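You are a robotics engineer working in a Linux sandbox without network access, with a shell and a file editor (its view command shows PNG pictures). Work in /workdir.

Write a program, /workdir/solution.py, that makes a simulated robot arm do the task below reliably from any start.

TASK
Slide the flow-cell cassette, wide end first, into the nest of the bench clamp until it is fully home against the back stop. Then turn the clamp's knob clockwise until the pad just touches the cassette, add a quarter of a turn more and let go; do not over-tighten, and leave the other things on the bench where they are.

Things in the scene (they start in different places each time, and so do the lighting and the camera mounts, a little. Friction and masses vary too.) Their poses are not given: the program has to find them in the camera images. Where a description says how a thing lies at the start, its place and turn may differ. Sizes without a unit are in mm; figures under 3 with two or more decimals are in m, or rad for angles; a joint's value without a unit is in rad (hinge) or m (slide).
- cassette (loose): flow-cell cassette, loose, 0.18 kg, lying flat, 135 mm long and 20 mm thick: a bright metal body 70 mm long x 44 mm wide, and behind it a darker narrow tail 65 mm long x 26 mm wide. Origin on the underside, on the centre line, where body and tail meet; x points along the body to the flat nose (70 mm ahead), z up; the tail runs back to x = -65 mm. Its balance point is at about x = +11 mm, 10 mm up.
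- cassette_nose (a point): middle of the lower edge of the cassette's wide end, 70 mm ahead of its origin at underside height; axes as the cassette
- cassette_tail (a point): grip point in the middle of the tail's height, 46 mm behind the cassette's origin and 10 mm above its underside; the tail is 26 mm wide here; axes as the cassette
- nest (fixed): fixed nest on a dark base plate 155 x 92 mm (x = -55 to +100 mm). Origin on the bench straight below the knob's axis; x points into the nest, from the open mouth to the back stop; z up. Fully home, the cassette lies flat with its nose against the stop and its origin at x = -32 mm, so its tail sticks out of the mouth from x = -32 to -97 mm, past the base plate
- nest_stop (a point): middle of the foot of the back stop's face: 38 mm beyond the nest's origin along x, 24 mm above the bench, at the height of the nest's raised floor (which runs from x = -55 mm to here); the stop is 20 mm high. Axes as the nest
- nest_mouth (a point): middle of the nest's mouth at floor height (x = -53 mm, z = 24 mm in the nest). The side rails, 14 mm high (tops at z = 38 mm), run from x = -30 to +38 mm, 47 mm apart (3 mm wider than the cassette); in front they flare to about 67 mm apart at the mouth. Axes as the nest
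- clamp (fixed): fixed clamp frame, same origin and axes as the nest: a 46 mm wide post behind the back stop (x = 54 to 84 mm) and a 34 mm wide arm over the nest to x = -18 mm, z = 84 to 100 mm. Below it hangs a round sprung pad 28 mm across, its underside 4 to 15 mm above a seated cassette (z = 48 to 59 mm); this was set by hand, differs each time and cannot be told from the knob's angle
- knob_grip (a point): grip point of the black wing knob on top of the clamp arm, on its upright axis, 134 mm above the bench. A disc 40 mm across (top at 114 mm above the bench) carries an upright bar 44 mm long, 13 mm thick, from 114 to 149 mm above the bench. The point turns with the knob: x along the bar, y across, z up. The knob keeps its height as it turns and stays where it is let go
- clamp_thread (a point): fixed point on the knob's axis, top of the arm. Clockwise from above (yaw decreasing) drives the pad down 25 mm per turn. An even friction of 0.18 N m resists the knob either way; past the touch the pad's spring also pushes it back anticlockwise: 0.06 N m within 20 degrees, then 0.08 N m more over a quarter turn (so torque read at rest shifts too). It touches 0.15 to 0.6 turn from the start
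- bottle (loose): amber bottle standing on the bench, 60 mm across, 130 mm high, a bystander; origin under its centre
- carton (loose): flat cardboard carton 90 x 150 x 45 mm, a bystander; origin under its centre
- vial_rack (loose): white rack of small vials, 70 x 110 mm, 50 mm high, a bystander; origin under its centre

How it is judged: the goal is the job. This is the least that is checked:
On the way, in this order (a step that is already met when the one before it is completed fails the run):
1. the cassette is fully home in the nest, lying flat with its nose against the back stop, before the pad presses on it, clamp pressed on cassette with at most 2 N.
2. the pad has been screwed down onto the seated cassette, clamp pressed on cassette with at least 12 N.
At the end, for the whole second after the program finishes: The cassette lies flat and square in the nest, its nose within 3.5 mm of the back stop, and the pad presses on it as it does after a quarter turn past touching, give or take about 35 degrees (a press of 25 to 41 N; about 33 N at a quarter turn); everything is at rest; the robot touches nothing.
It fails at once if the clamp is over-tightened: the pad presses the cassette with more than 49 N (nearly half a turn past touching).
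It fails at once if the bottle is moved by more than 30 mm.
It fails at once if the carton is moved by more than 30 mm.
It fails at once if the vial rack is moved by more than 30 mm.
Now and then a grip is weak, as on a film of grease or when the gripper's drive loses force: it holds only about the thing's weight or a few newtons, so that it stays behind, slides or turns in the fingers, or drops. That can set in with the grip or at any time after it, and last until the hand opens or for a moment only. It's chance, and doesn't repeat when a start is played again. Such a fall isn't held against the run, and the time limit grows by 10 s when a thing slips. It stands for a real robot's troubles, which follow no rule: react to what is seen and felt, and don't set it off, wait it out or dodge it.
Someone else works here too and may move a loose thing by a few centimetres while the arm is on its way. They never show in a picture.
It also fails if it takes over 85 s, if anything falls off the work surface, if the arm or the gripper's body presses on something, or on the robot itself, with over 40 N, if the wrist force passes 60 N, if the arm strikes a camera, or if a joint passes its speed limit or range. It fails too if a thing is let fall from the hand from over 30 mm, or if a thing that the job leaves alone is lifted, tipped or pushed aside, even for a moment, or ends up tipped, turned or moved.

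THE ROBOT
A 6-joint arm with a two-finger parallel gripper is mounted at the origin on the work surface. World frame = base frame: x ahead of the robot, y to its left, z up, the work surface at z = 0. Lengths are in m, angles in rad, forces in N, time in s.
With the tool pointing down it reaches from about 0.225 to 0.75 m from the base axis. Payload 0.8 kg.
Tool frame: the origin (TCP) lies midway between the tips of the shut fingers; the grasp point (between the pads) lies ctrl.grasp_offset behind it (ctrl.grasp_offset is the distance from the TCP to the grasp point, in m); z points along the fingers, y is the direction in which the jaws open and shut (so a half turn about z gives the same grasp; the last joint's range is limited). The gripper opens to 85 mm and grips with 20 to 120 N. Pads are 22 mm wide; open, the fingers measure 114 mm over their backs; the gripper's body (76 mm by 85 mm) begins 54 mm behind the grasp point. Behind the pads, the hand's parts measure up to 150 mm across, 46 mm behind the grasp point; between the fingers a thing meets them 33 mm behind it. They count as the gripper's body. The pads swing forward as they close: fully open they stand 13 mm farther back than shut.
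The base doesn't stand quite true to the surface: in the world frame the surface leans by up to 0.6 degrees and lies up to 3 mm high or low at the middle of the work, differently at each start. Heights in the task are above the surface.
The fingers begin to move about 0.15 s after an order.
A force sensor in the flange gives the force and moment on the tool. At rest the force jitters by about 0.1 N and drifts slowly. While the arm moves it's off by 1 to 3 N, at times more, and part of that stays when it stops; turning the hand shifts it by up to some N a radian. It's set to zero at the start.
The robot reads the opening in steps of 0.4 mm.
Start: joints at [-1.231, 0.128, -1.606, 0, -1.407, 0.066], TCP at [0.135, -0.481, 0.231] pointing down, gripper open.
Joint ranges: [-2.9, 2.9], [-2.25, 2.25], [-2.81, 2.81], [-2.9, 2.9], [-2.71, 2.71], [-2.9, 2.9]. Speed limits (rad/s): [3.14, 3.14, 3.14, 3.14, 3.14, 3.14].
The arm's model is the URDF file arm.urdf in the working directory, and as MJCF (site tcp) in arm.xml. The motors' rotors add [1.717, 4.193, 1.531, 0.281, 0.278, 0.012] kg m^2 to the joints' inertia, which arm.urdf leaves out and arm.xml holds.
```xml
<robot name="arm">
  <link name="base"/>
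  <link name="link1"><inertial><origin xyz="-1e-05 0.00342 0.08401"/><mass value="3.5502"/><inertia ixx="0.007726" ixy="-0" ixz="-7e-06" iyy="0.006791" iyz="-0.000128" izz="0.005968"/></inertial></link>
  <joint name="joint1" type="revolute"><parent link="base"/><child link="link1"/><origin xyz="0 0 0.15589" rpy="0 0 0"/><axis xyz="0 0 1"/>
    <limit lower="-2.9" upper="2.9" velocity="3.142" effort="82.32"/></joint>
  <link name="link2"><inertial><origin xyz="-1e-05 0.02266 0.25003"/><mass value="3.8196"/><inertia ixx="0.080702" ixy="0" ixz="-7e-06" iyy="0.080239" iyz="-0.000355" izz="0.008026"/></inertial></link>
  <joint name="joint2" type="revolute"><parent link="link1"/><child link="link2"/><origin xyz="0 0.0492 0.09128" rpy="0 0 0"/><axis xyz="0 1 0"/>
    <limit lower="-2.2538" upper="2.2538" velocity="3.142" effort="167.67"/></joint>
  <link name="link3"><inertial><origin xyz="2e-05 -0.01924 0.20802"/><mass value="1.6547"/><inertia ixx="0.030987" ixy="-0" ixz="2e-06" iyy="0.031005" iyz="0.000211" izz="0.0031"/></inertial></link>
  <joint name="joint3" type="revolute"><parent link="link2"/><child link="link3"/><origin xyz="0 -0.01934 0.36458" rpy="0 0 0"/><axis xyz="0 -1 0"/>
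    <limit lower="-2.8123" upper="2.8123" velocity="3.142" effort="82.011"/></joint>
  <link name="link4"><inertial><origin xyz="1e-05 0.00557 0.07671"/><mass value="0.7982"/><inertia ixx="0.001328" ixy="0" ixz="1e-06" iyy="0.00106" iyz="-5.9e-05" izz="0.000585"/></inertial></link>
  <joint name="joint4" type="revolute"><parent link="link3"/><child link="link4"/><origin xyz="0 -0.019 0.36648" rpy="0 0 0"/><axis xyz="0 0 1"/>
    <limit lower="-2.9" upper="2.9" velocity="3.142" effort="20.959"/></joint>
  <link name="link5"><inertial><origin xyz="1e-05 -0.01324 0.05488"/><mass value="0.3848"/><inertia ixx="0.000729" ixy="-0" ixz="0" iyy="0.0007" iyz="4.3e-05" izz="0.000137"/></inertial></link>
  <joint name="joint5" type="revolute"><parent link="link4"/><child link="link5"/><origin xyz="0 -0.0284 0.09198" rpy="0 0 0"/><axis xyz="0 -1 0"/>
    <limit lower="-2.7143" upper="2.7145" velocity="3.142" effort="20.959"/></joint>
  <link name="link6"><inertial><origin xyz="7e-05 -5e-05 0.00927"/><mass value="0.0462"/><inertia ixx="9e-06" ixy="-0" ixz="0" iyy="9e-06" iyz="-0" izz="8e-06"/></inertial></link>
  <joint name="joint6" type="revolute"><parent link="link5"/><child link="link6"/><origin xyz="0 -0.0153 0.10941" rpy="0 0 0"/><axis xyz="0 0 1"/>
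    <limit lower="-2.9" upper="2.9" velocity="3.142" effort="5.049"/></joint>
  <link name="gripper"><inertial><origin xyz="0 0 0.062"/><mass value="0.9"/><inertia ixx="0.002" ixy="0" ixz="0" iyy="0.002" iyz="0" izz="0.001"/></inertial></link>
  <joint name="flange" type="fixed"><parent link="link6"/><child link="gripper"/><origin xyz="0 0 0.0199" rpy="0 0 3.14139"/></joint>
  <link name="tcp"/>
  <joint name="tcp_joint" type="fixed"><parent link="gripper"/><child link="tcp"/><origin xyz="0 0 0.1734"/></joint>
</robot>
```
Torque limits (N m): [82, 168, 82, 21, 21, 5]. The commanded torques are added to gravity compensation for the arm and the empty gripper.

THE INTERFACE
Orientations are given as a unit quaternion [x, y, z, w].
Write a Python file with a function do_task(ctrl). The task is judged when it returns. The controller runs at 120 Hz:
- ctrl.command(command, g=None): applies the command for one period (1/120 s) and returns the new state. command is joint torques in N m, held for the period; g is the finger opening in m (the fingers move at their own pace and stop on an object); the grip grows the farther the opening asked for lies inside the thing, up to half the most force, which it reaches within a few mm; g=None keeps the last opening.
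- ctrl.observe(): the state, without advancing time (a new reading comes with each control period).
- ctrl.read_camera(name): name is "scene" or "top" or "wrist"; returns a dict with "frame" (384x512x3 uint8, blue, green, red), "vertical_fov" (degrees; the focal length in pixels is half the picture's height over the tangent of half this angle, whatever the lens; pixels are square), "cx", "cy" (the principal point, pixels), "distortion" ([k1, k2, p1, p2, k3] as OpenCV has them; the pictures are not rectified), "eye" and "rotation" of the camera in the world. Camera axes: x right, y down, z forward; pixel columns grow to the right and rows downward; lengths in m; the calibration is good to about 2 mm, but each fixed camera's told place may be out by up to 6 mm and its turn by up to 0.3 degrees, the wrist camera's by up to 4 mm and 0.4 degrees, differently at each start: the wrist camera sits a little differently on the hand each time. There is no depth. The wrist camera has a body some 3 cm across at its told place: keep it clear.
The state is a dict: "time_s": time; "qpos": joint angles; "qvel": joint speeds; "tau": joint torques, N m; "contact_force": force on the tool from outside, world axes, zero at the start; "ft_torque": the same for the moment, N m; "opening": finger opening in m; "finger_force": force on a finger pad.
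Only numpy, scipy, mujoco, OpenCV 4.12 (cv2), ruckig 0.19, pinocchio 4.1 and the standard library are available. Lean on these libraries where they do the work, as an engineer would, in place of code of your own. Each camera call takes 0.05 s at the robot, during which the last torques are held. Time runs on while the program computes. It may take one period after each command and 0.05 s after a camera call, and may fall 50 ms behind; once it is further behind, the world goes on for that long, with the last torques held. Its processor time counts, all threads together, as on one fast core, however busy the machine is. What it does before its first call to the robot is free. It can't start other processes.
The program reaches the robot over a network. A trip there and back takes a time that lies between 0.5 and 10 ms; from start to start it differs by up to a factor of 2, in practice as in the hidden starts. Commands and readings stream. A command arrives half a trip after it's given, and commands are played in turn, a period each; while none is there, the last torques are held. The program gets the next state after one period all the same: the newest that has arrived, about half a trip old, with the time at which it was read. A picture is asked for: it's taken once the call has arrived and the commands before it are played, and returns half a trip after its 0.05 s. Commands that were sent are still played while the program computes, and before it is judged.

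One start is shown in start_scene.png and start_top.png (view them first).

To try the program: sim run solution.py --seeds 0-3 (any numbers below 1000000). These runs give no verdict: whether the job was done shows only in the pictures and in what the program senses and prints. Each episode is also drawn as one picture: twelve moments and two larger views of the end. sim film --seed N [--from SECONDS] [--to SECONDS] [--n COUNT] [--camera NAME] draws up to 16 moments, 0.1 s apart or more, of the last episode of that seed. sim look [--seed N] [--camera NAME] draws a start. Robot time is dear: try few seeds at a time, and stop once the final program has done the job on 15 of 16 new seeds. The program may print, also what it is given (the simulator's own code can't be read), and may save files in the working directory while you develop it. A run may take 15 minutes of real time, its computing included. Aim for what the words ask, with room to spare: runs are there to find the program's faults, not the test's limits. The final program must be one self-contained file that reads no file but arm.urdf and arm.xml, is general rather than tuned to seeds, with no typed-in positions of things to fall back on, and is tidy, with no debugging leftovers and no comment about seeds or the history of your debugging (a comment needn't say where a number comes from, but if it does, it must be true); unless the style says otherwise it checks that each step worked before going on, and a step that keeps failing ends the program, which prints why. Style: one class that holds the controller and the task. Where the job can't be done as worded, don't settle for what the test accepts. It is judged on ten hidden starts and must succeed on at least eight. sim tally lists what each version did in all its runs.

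View /workdir/start_scene.png

View /workdir/start_top.png

```bash
cd /workdir; ls -la; cat arm.xml; sim --help; nproc
```

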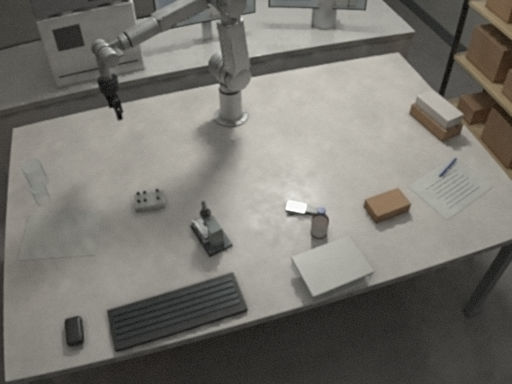

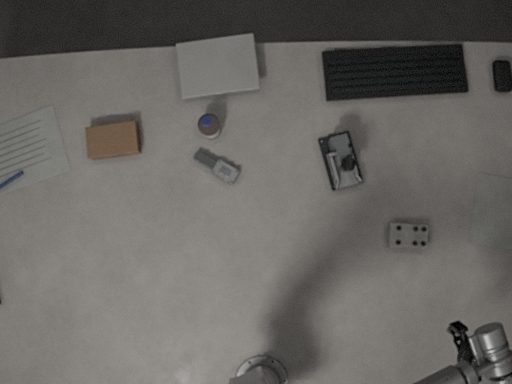

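```text
total 508
drwxr-xr-x  3 agent agent   4096 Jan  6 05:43 .
drwxr-xr-x 23 root  root    4096 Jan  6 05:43 ..
-rw-r--r--  1 agent agent   3029 Jan  1  1970 arm.urdf
-rw-r--r--  1 agent agent   2066 Jan  1  1970 arm.xml
drwxr-xr-x  2 agent agent   4096 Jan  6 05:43 pics
-rw-r--r--  1 agent agent 257304 Jan  1  1970 start_scene.png
-rw-r--r--  1 agent agent 238136 Jan  1  1970 start_top.png
<mujoco model="arm">
  <compiler angle="radian" eulerseq="XYZ"/>
  <worldbody>
    <body name="link1" pos="0 0 0.15589" euler="0 0 0">
      <joint name="joint1" axis="0 0 1" range="-2.9 2.9" armature="1.72"/>
      <inertial pos="-1e-05 0.00342 0.08401" mass="3.5502" fullinertia="0.007726 0.006791 0.005968 -0 -7e-06 -0.000128"/>
      <body name="link2" pos="0 0.0492 0.09128" euler="0 0 0">
        <joint name="joint2" axis="0 1 0" range="-2.2538 2.2538" armature="4.19"/>
        <inertial pos="-1e-05 0.02266 0.25003" mass="3.8196" fullinertia="0.080702 0.080239 0.008026 0 -7e-06 -0.000355"/>
        <body name="link3" pos="0 -0.01934 0.36458" euler="0 0 0">
          <joint name="joint3" axis="0 -1 0" range="-2.8123 2.8123" armature="1.53"/>
          <inertial pos="2e-05 -0.01924 0.20802" mass="1.6547" fullinertia="0.030987 0.031005 0.0031 -0 2e-06 0.000211"/>
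          <body name="link4" pos="0 -0.019 0.36648" euler="0 0 0">
            <joint name="joint4" axis="0 0 1" range="-2.9 2.9" armature="0.281"/>
            <inertial pos="1e-05 0.00557 0.07671" mass="0.7982" fullinertia="0.001328 0.00106 0.000585 0 1e-06 -5.9e-05"/>
            <body name="link5" pos="0 -0.0284 0.09198" euler="0 0 0">
              <joint name="joint5" axis="0 -1 0" range="-2.7143 2.7145" armature="0.278"/>
              <inertial pos="1e-05 -0.01324 0.05488" mass="0.3848" fullinertia="0.000729 0.0007 0.000137 -0 0 4.3e-05"/>
              <body name="link6" pos="0 -0.0153 0.10941" euler="0 0 0">
                <joint name="joint6" axis="0 0 1" range="-2.9 2.9" armature="0.0121"/>
                <inertial pos="7e-05 -5e-05 0.00927" mass="0.0462" fullinertia="9e-06 9e-06 8e-06 -0 0 -0"/>
                <body name="gripper" pos="0 0 0.0199" euler="0 0 3.14139">
                  <inertial pos="0 0 0.062" mass="0.9" diaginertia="0.002 0.002 0.001"/>
                  <site name="tcp" pos="0 0 0.1734"/>
                </body>
              </body>
            </body>
          </body>
        </body>
      </body>
    </body>
  </worldbody>
</mujoco>usage: sim [-h] {run,look,film,tally} ...

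positional arguments:
  {run,look,film,tally}

options:
  -h, --help            show this help message and exit
4
```

```bash
cd /workdir; sim run --help; sim look --help; sim film --help; sim tally; ls pics; python -c "
import cv2
a=cv2.imread('start_top.png');b=cv2.imread('start_scene.png');print(a.shape)
import numpy as np
r=lambda i:cv2.resize(i,None,fx=5,fy=5,interpolation=cv2.INTER_CUBIC)
cv2.imwrite('/tmp/z.png',np.vstack([r(a[100:210,170:400]),r(b[170:280,130:360])]))"; for s in 1 2 3; do sim look --seed $s; done
```

View /tmp/z.png

```text
usage: sim run [-h] [--seeds SEEDS] [--film] program

positional arguments:
  program

options:
  -h, --help     show this help message and exit
  --seeds SEEDS
  --film
usage: sim look [-h] [--seed SEED] [--camera CAMERA]

options:
  -h, --help       show this help message and exit
  --seed SEED
  --camera CAMERA
usage: sim film [-h] [--seed SEED] [--from START] [--to STOP] [--n N]
                [--camera CAMERA]

options:
  -h, --help       show this help message and exit
  --seed SEED
  --from START
  --to STOP
  --n N
  --camera CAMERA
no runs yet
(384, 512, 3)
picture: /workdir/pics/look_1.png
picture: /workdir/pics/look_2.png
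picture: /workdir/pics/look_3.png
```

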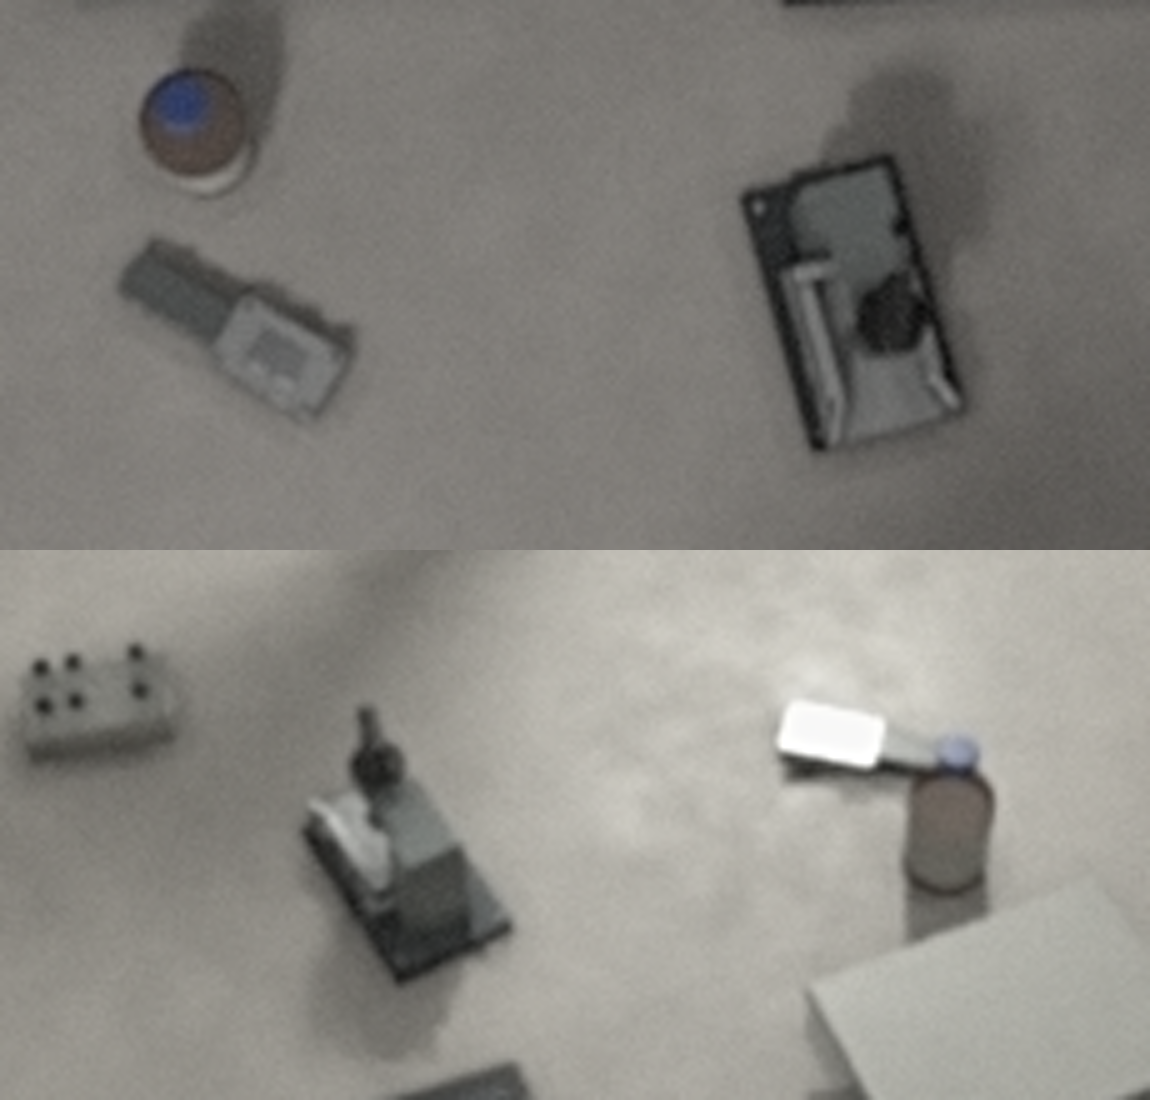

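```bash
cd /workdir; for s in 4 5 6 7 8 9 10 11 12; do sim look --seed $s; done; python -c "
import cv2;print(cv2.imread('pics/look_1.png').shape)"
```

View /workdir/pics/look_1.png

```text
picture: /workdir/pics/look_4.png
picture: /workdir/pics/look_5.png
picture: /workdir/pics/look_6.png
picture: /workdir/pics/look_7.png
picture: /workdir/pics/look_8.png
picture: /workdir/pics/look_9.png
picture: /workdir/pics/look_10.png
picture: /workdir/pics/look_11.png
picture: /workdir/pics/look_12.png
(384, 512, 3)
```

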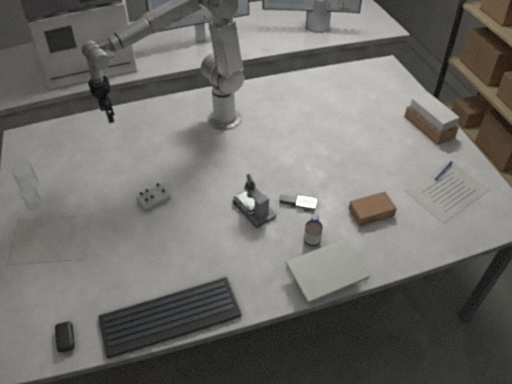

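```bash
cd /workdir; mkdir -p dev/look; for s in $(seq 0 23); do sim look --seed $s --camera top >/dev/null; ls -t pics | head -1; cp pics/$(ls -t pics | head -1) dev/look/top_$s.png; done; sim look --seed 0 --camera wrist; python -c "
import cv2,numpy as np
im=[cv2.imread(f'dev/look/top_{s}.png')[30:310,40:480] for s in range(24)]
for k in range(2): cv2.imwrite(f'/tmp/z{k}.png',np.vstack([np.hstack(im[12*k+3*r:12*k+3*r+3]) for r in range(4)]))"
```

View /tmp/z0.png

View /tmp/z1.png

```text
look_13.png
look_14.png
look_15.png
look_16.png
look_17.png
look_18.png
look_19.png
look_20.png
look_21.png
look_22.png
look_23.png
look_24.png
look_25.png
look_26.png
look_27.png
look_28.png
look_29.png
look_30.png
look_31.png
look_32.png
look_33.png
look_34.png
look_35.png
look_36.png
picture: /workdir/pics/look_37.png
```

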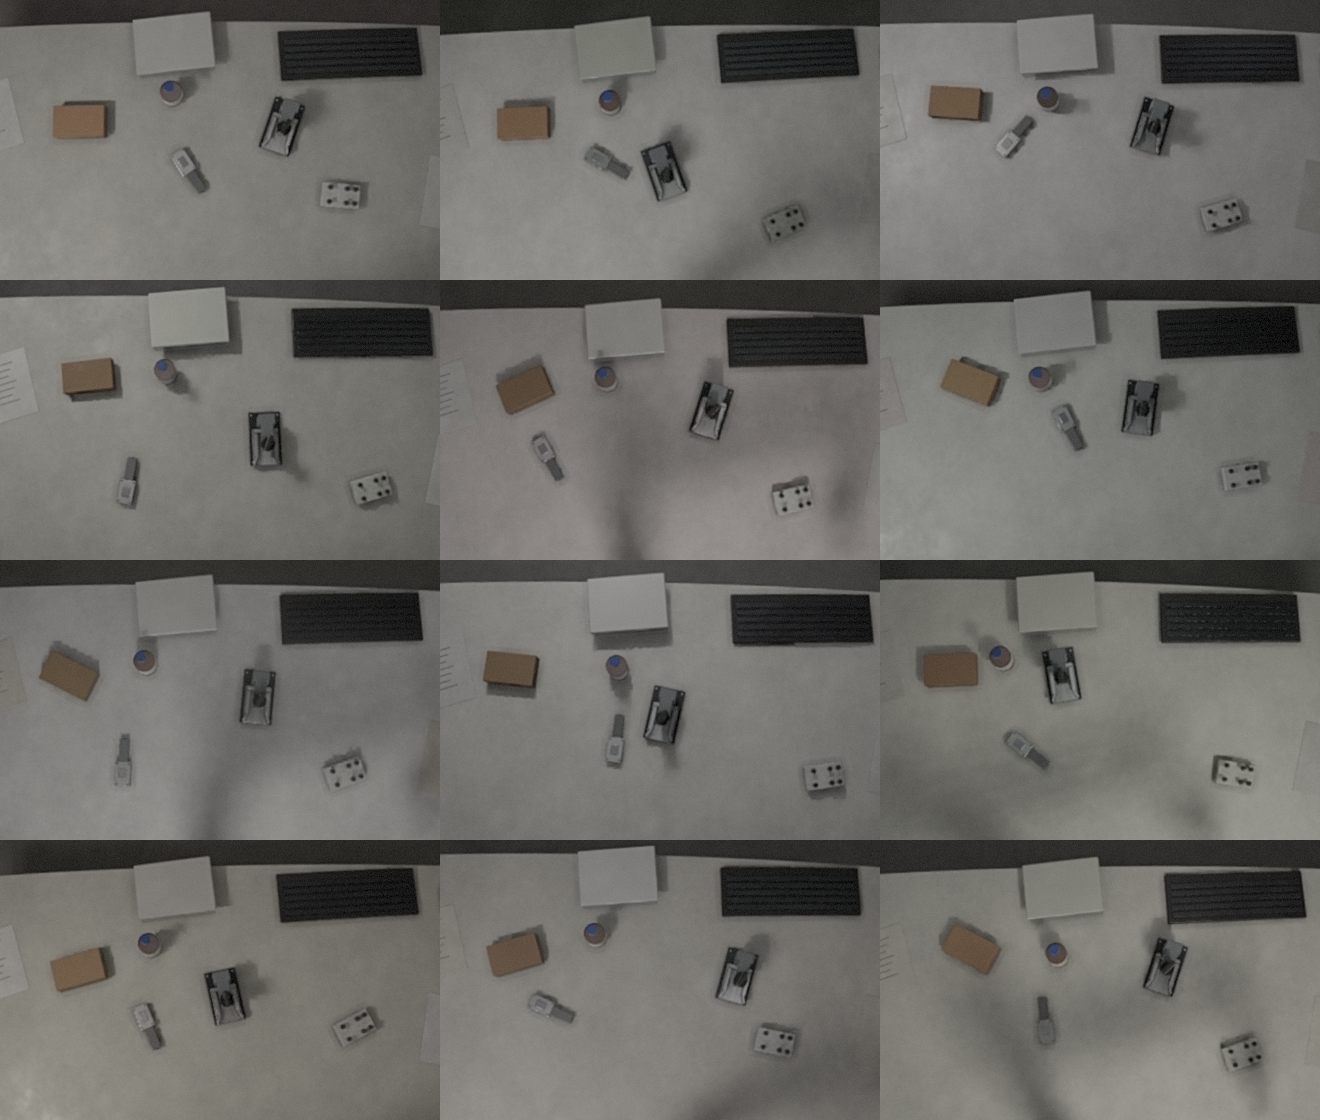

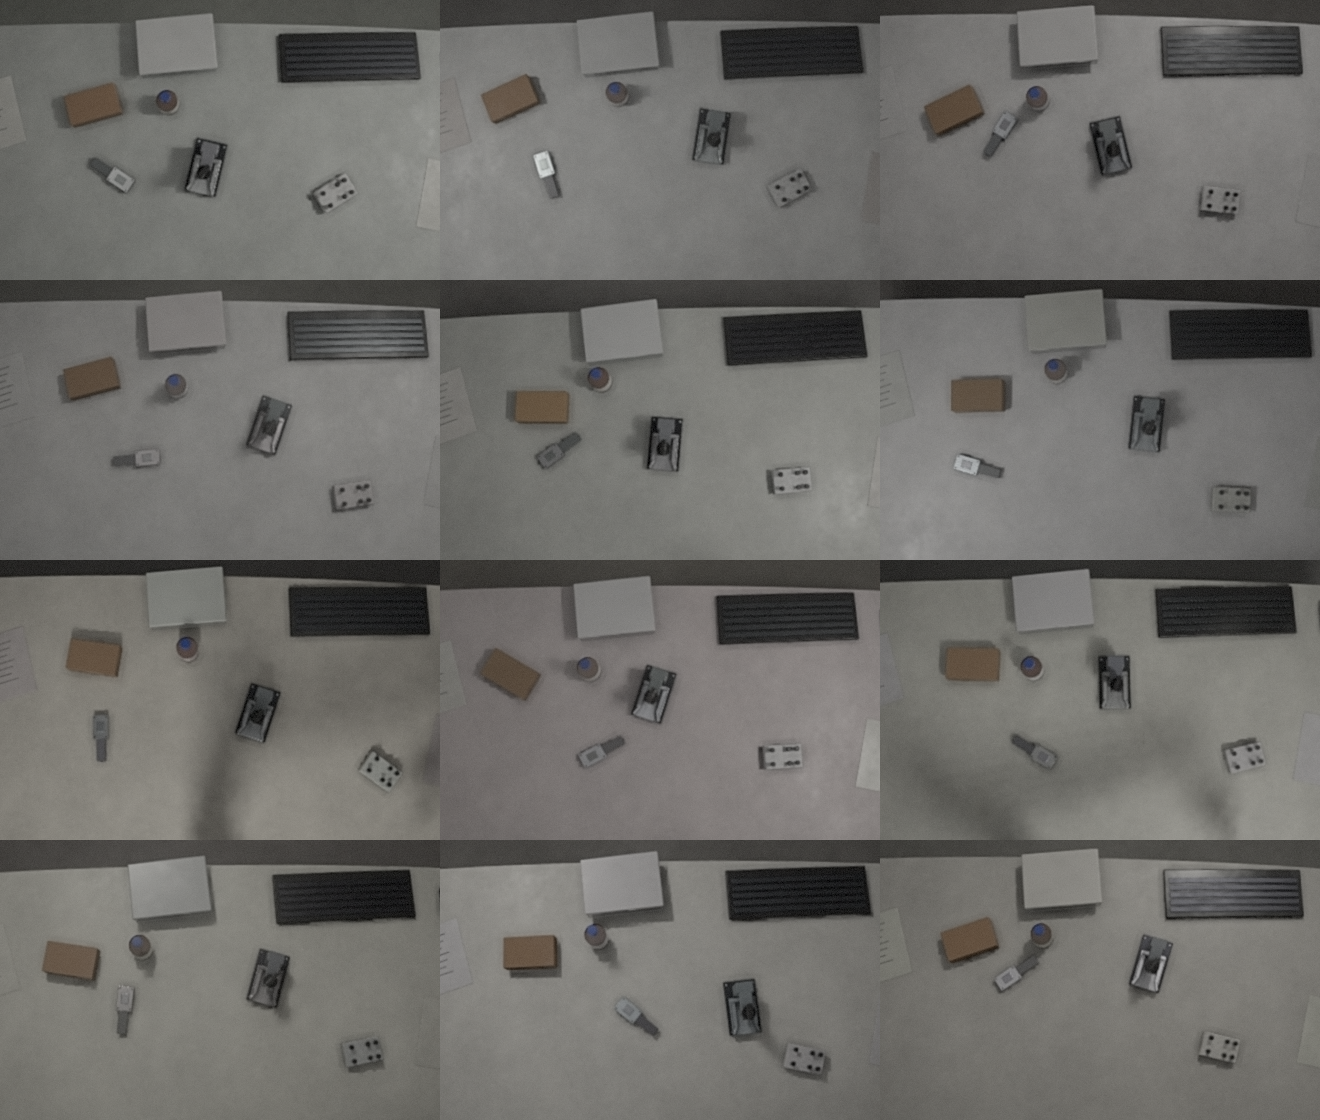

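```bash
cd /workdir; cat > dev/p0.py <<'E'
import numpy as np, pickle, mujoco
def do_task(ctrl):
    s=ctrl.observe(); print(s, ctrl.grasp_offset, [a for a in dir(ctrl) if a[0]!='_'])
    m=mujoco.MjModel.from_xml_path('arm.xml'); d=mujoco.MjData(m)
    d.qpos[:]=s['qpos']; mujoco.mj_forward(m,d); p=d.site_xpos[0].copy(); R=d.site_xmat[0].reshape(3,3).copy(); print(p,R)
    out={}
    for n in ('top','scene','wrist'):
        c=ctrl.read_camera(n); out[n]=c
        print(n,{k:v for k,v in c.items() if k!='frame'})
    print(R.T@(np.array(c['eye'])-p))
    pickle.dump(out,open('dev/p0.pkl','wb'))
    for i in range(5): s=ctrl.command(np.zeros(6)); print(s['time_s'],s['qpos'],s['qvel'],s['tau'],s['contact_force'],s['ft_torque'])
E
sim run dev/p0.py --seeds 0
```

View /workdir/pics/look_37.png

```text
seed 0: ran (1.49 s)
  peaks (forces smoothed over 0.04 s; joint_speed as a share of its limit): {'wrist_N': 0.03, 'joint_speed': 0.0}
  printed:
    {'time_s': 0.0, 'qpos': array([-1.23131427e+00,  1.28602563e-01, -1.60727300e+00,  1.41911888e-04,
           -1.40699099e+00,  6.58562814e-02]), 'qvel': array([ 5.71583373e-04, -3.30464930e-04, -1.15310223e-03, -4.79211811e-04,
           -9.53462328e-04, -3.79765245e-05]), 'tau': array([-1.46587031e-02, -1.54374146e+01,  1.27249115e+01, -5.45019011e-01,
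           -2.13657400e-03,  1.11994341e-02]), 'contact_force': array([0., 0., 0.]), 'ft_torque': array([-7.62501714e-05, -1.07286427e-03,  6.48986756e-04]), 'finger_force': 0.0, 'opening': 0.085272} 0.0187 ['MotionError', 'command', 'grasp_offset', 'observe', 'read_camera']
    [ 0.13510659 -0.48106278  0.2306845 ] [[ 2.70396648e-01 -9.62748964e-01 -2.92185909e-04]
     [-9.62748157e-01 -2.70396800e-01  1.24781938e-03]
     [-1.28034295e-03 -5.61047323e-05 -9.99999179e-01]]
    top {'vertical_fov': 40.29591405910553, 'cx': 261.7715327107274, 'cy': 187.93467807227933, 'distortion': array([-0.18743471,  0.        ,  0.        ,  0.        ,  0.        ]), 'eye': array([ 0.44063714, -0.04058067,  1.49844851]), 'rotation': array([-0.70368827,  0.70901487, -0.0311722 ,  0.03389719])}
    scene {'vertical_fov': 43.14752399883711, 'cx': 260.8336316875842, 'cy': 193.23626381397855, 'distortion': array([-0.1952634,  0.       ,  0.       ,  0.       ,  0.       ]), 'eye': array([ 1.64844047, -0.36166113,  1.39494514]), 'rotation': array([ 0.74964288,  0.55858008, -0.20790261, -0.2877505 ])}
    wrist {'vertical_fov': 57.82306966467753, 'cx': 253.8526949911286, 'cy': 196.05431529479546, 'distortion': array([0.03702169, 0.        , 0.        , 0.        , 0.        ]), 'eye': array([ 0.17825166, -0.55152941,  0.37306742]), 'rotation': array([-0.13490214,  0.97842816,  0.15499033, -0.02139495])}
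    [ 0.0793256  -0.02249191 -0.14248334]
    0.1583 [-1.23129477e+00  1.28593792e-01 -1.60729410e+00  1.44606671e-04
     -1.40698727e+00  6.58943818e-02] [ 9.10033718e-05 -4.61402479e-04 -1.87601886e-04  9.25408317e-04
      1.20165361e-04 -9.02793225e-04] [-2.09439040e-02 -1.55179721e+01  1.26495081e+01 -4.89380473e-01
      2.31795375e-02  3.53044699e-03] [-0.1378176   0.09080984 -0.19060249] [-0.00356979 -0.00637943 -0.00868414]
    0.1667 [-1.23130056e+00  1.28581302e-01 -1.60728770e+00  1.15574443e-04
     -1.40697177e+00  6.58980876e-02] [0.00094561 0.00086592 0.00047873 0.00049077 0.00048009 0.00057803] [-6.49221887e-02 -1.54996017e+01  1.26907911e+01 -5.28518466e-01
      3.27147144e-02 -1.17169901e-02] [0.1519522  0.0061738  0.00947551] [ 0.00123945  0.00778031 -0.01087201]
    0.175 [-1.23128609e+00  1.28618560e-01 -1.60730509e+00  1.42349451e-04
     -1.40699069e+00  6.59172925e-02] [ 0.00022007  0.00023528  0.00020626 -0.0001419  -0.0003722   0.0005669 ] [ -0.08125215 -15.50929745  12.62973553  -0.51750174  -0.04667804
      -0.0156747 ] [0.05304567 0.08462548 0.02791616] [ 0.00201042 -0.00739401  0.01403079]
    0.1833 [-1.23131511e+00  1.28600967e-01 -1.60730495e+00  1.53313760e-04
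     -1.40697439e+00  6.59036068e-02] [-1.58145689e-04 -1.11885503e-03 -5.58238066e-04 -1.49284853e-05
     -3.15515554e-05  5.00595065e-04] [-6.97057466e-02 -1.55232246e+01  1.26339522e+01 -5.61948044e-01
      4.15802156e-03 -5.82459813e-02] [ 0.1133203   0.1378068  -0.00746631] [-0.0083444  -0.01042998  0.00100422]
    0.1917 [-1.23128228e+00  1.28611628e-01 -1.60730043e+00  1.29860505e-04
     -1.40698471e+00  6.59037615e-02] [ 3.66329165e-05 -8.35088030e-04  6.20149955e-04 -3.28978857e-04
     -2.31309637e-04 -2.17583485e-04] [-6.36629099e-02 -1.55046107e+01  1.26693243e+01 -5.27276014e-01
      8.55488731e-03 -1.48851784e-02] [0.11304575 0.01912532 0.02416005] [-0.00516209 -0.00775881 -0.00353938]
seed 0 drawn, picture: /workdir/pics/film_1_0.png
1 run
```

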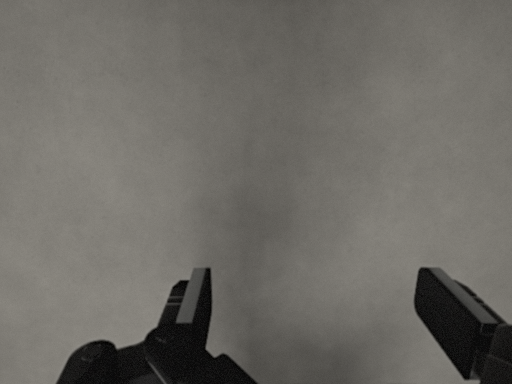

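```bash
cd /workdir; cat > dev/p1.py <<'E'
import numpy as np, pickle, mujoco, ruckig, time, cv2
from scipy.spatial.transform import Rotation as Rot
DT=1/120
class A:
    def __init__(s,ctrl):
        s.c=ctrl; s.m=mujoco.MjModel.from_xml_path('arm.xml'); s.d=mujoco.MjData(s.m); s.m.opt.gravity[:]=0
        s.st=ctrl.observe(); s.q=s.st['qpos'].copy(); s.v=np.zeros(6); s.I=np.zeros(6); s.log=[]; s.g=0.085
        p,R,_=s.fk(s.q); s.pose=np.r_[p,np.arctan2(R[1,0],R[0,0]),0]; s.q=s.ik(s.pose,s.q,5); s.pics=[]
    def fk(s,q):
        d=s.d; d.qpos[:]=q; mujoco.mj_kinematics(s.m,d); mujoco.mj_comPos(s.m,d); J=np.zeros((6,6)); mujoco.mj_jacSite(s.m,d,J[:3],J[3:],0)
        return d.site_xpos[0].copy(),d.site_xmat[0].reshape(3,3).copy(),J
    def ik(s,pose,q,n=2):
        Rt=Rot.from_euler('ZYX',[pose[3],-pose[4],np.pi]).as_matrix()
        for _ in range(n):
            p,R,J=s.fk(q); q=q+np.linalg.solve(J,np.r_[pose[:3]-p,Rot.from_matrix(Rt@R.T).as_rotvec()])
        return q
    def tick(s):
        q=s.ik(s.pose,s.q); v=(q-s.q)/DT; a=(v-s.v)/DT
        e=s.q-s.st['qpos']; ev=s.v-s.st['qvel']; s.q,s.v=q,v
        d=s.d; d.qpos[:]=q; d.qvel[:]=v; mujoco.mj_forward(s.m,d); M=np.zeros((6,6)); 
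        w=np.array([22,22,22,24,24,28.])
        s.I+=e*DT*w*w*5
        ff=np.zeros(6); mujoco.mj_mulM(s.m,d,ff,np.clip(a,-20,20)); ff+=d.qfrc_bias
        fb=np.zeros(6); mujoco.mj_mulM(s.m,d,fb,w*w*e+1.5*w*ev+s.I)
        tau=np.clip(ff+fb,-np.array([80,160,80,20,20,4.5]),np.array([80,160,80,20,20,4.5]))
        s.st=s.c.command(tau,s.g); st=s.st
        s.log.append(np.r_[st['time_s'],q,v,st['qpos'],st['qvel'],ff,fb,st['contact_force'],st['ft_torque'],st['opening'],st['finger_force'],st['tau']])
    def move(s,goal,v=0.4):
        inp=ruckig.InputParameter(5); inp.current_position=list(s.pose); inp.target_position=list(goal)
        inp.max_velocity=[v]*3+[1.8,1]; inp.max_acceleration=[1.2]*3+[5,3]; inp.max_jerk=[8]*3+[35,20]; inp.synchronization=ruckig.Synchronization.Phase
        tr=ruckig.Trajectory(5); ruckig.Ruckig(5).calculate(inp,tr)
        for t in np.arange(DT,tr.duration+DT,DT): s.pose=np.array(tr.at_time(min(t,tr.duration))[0]); s.tick()
    def wait(s,t):
        for _ in range(int(t/DT)): s.tick()
    def snap(s,n='wrist'):
        s.wait(.3); c=s.c.read_camera(n); c['q']=s.st['qpos']; c['name']=n; s.pics.append(c)
def locate(c,uv,z):
    f=192/np.tan(np.radians(c['vertical_fov'])/2); K=np.array([[f,0,c['cx']],[0,f,c['cy']],[0,0,1]])
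    r=Rot.from_quat(c['rotation']).apply(np.r_[cv2.undistortPoints(np.array([[uv]],float),K,c['distortion']).ravel(),1]); return c['eye']+r*(z-c['eye'][2])/r[2]
def do_task(ctrl):
    a=A(ctrl); a.snap('top'); c=a.pics[0]
    n=locate(c,(324,158),.12); k=locate(c,(229,200),.02); print(n,k)
    try:
        a.move([.38,-.25,.25,-.4,0])
        for dx,dy,z,yaw,t in [(-.10,0,.22,-.3,.25),(-.05,0,.2,1.2,.25),(-.05,0,.2,-1.8,.25),(0,0,.19,-.3,0),(-.17,.05,.10,-.3,.22)]:
            if abs(yaw+.3)>.1: dx,dy=-.1*np.cos(yaw),-.1*np.sin(yaw); z=.22
            a.move([n[0]+dx,n[1]+dy,z,yaw,t]); a.snap()
        a.move([.38,0,.2,0,.22]); 
        for z,b in ((.2,.09),(.1,.07),(.05,.055)):
            a.move([k[0]-b*.87,k[1]-b*.5,z,.5,.22]); a.snap()
        a.g=.05; a.wait(.6); a.snap(); a.snap('top'); a.snap('scene'); a.wait(.3)
        q=a.st['qpos']; t=time.process_time()
        while time.process_time()-t<1: pass
        a.wait(.03); print('drift',a.st['qpos']-q); a.wait(.3); q=a.st['qpos']
        for i in range(120): st=ctrl.command(np.zeros(6))
        print('drift0',st['qpos']-q)
    finally: pickle.dump((np.array(a.log),a.pics),open('dev/p1.pkl','wb'))
E
sim run dev/p1.py --seeds 0; python -c "
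import pickle,cv2,numpy as np
L,P=pickle.load(open('dev/p1.pkl','rb'))
im=[p['frame'] for p in P]
cv2.imwrite('/tmp/z.png',np.vstack([np.hstack(im[3*r:3*r+3]) for r in range(4)]))"; python -c "import matplotlib"
```

View /tmp/z.png

```text
seed 0: ran (19.34 s, 0.79 s of it while the program computed)
  peaks (forces smoothed over 0.04 s; joint_speed as a share of its limit): {'wrist_N': 1.57, 'joint_speed': 0.74}
  printed:
    [ 0.6467935  -0.20227007  0.12      ] [0.54351911 0.0577559  0.02      ]
    drift [ 3.36072777e-05  2.89372136e-05  3.23935451e-05  4.06939690e-05
     -2.72618211e-05 -1.82761453e-05]
    drift0 [-3.41510687e-05 -1.14966221e-05 -2.67044581e-06  1.23236669e-05
      1.75714024e-05  1.52517216e-05]
seed 0 drawn, picture: /workdir/pics/film_2_0.png
1 run
Traceback (most recent call last):
  File "<string>", line 1, in <module>
    import matplotlib
ModuleNotFoundError: No module named 'matplotlib'
```

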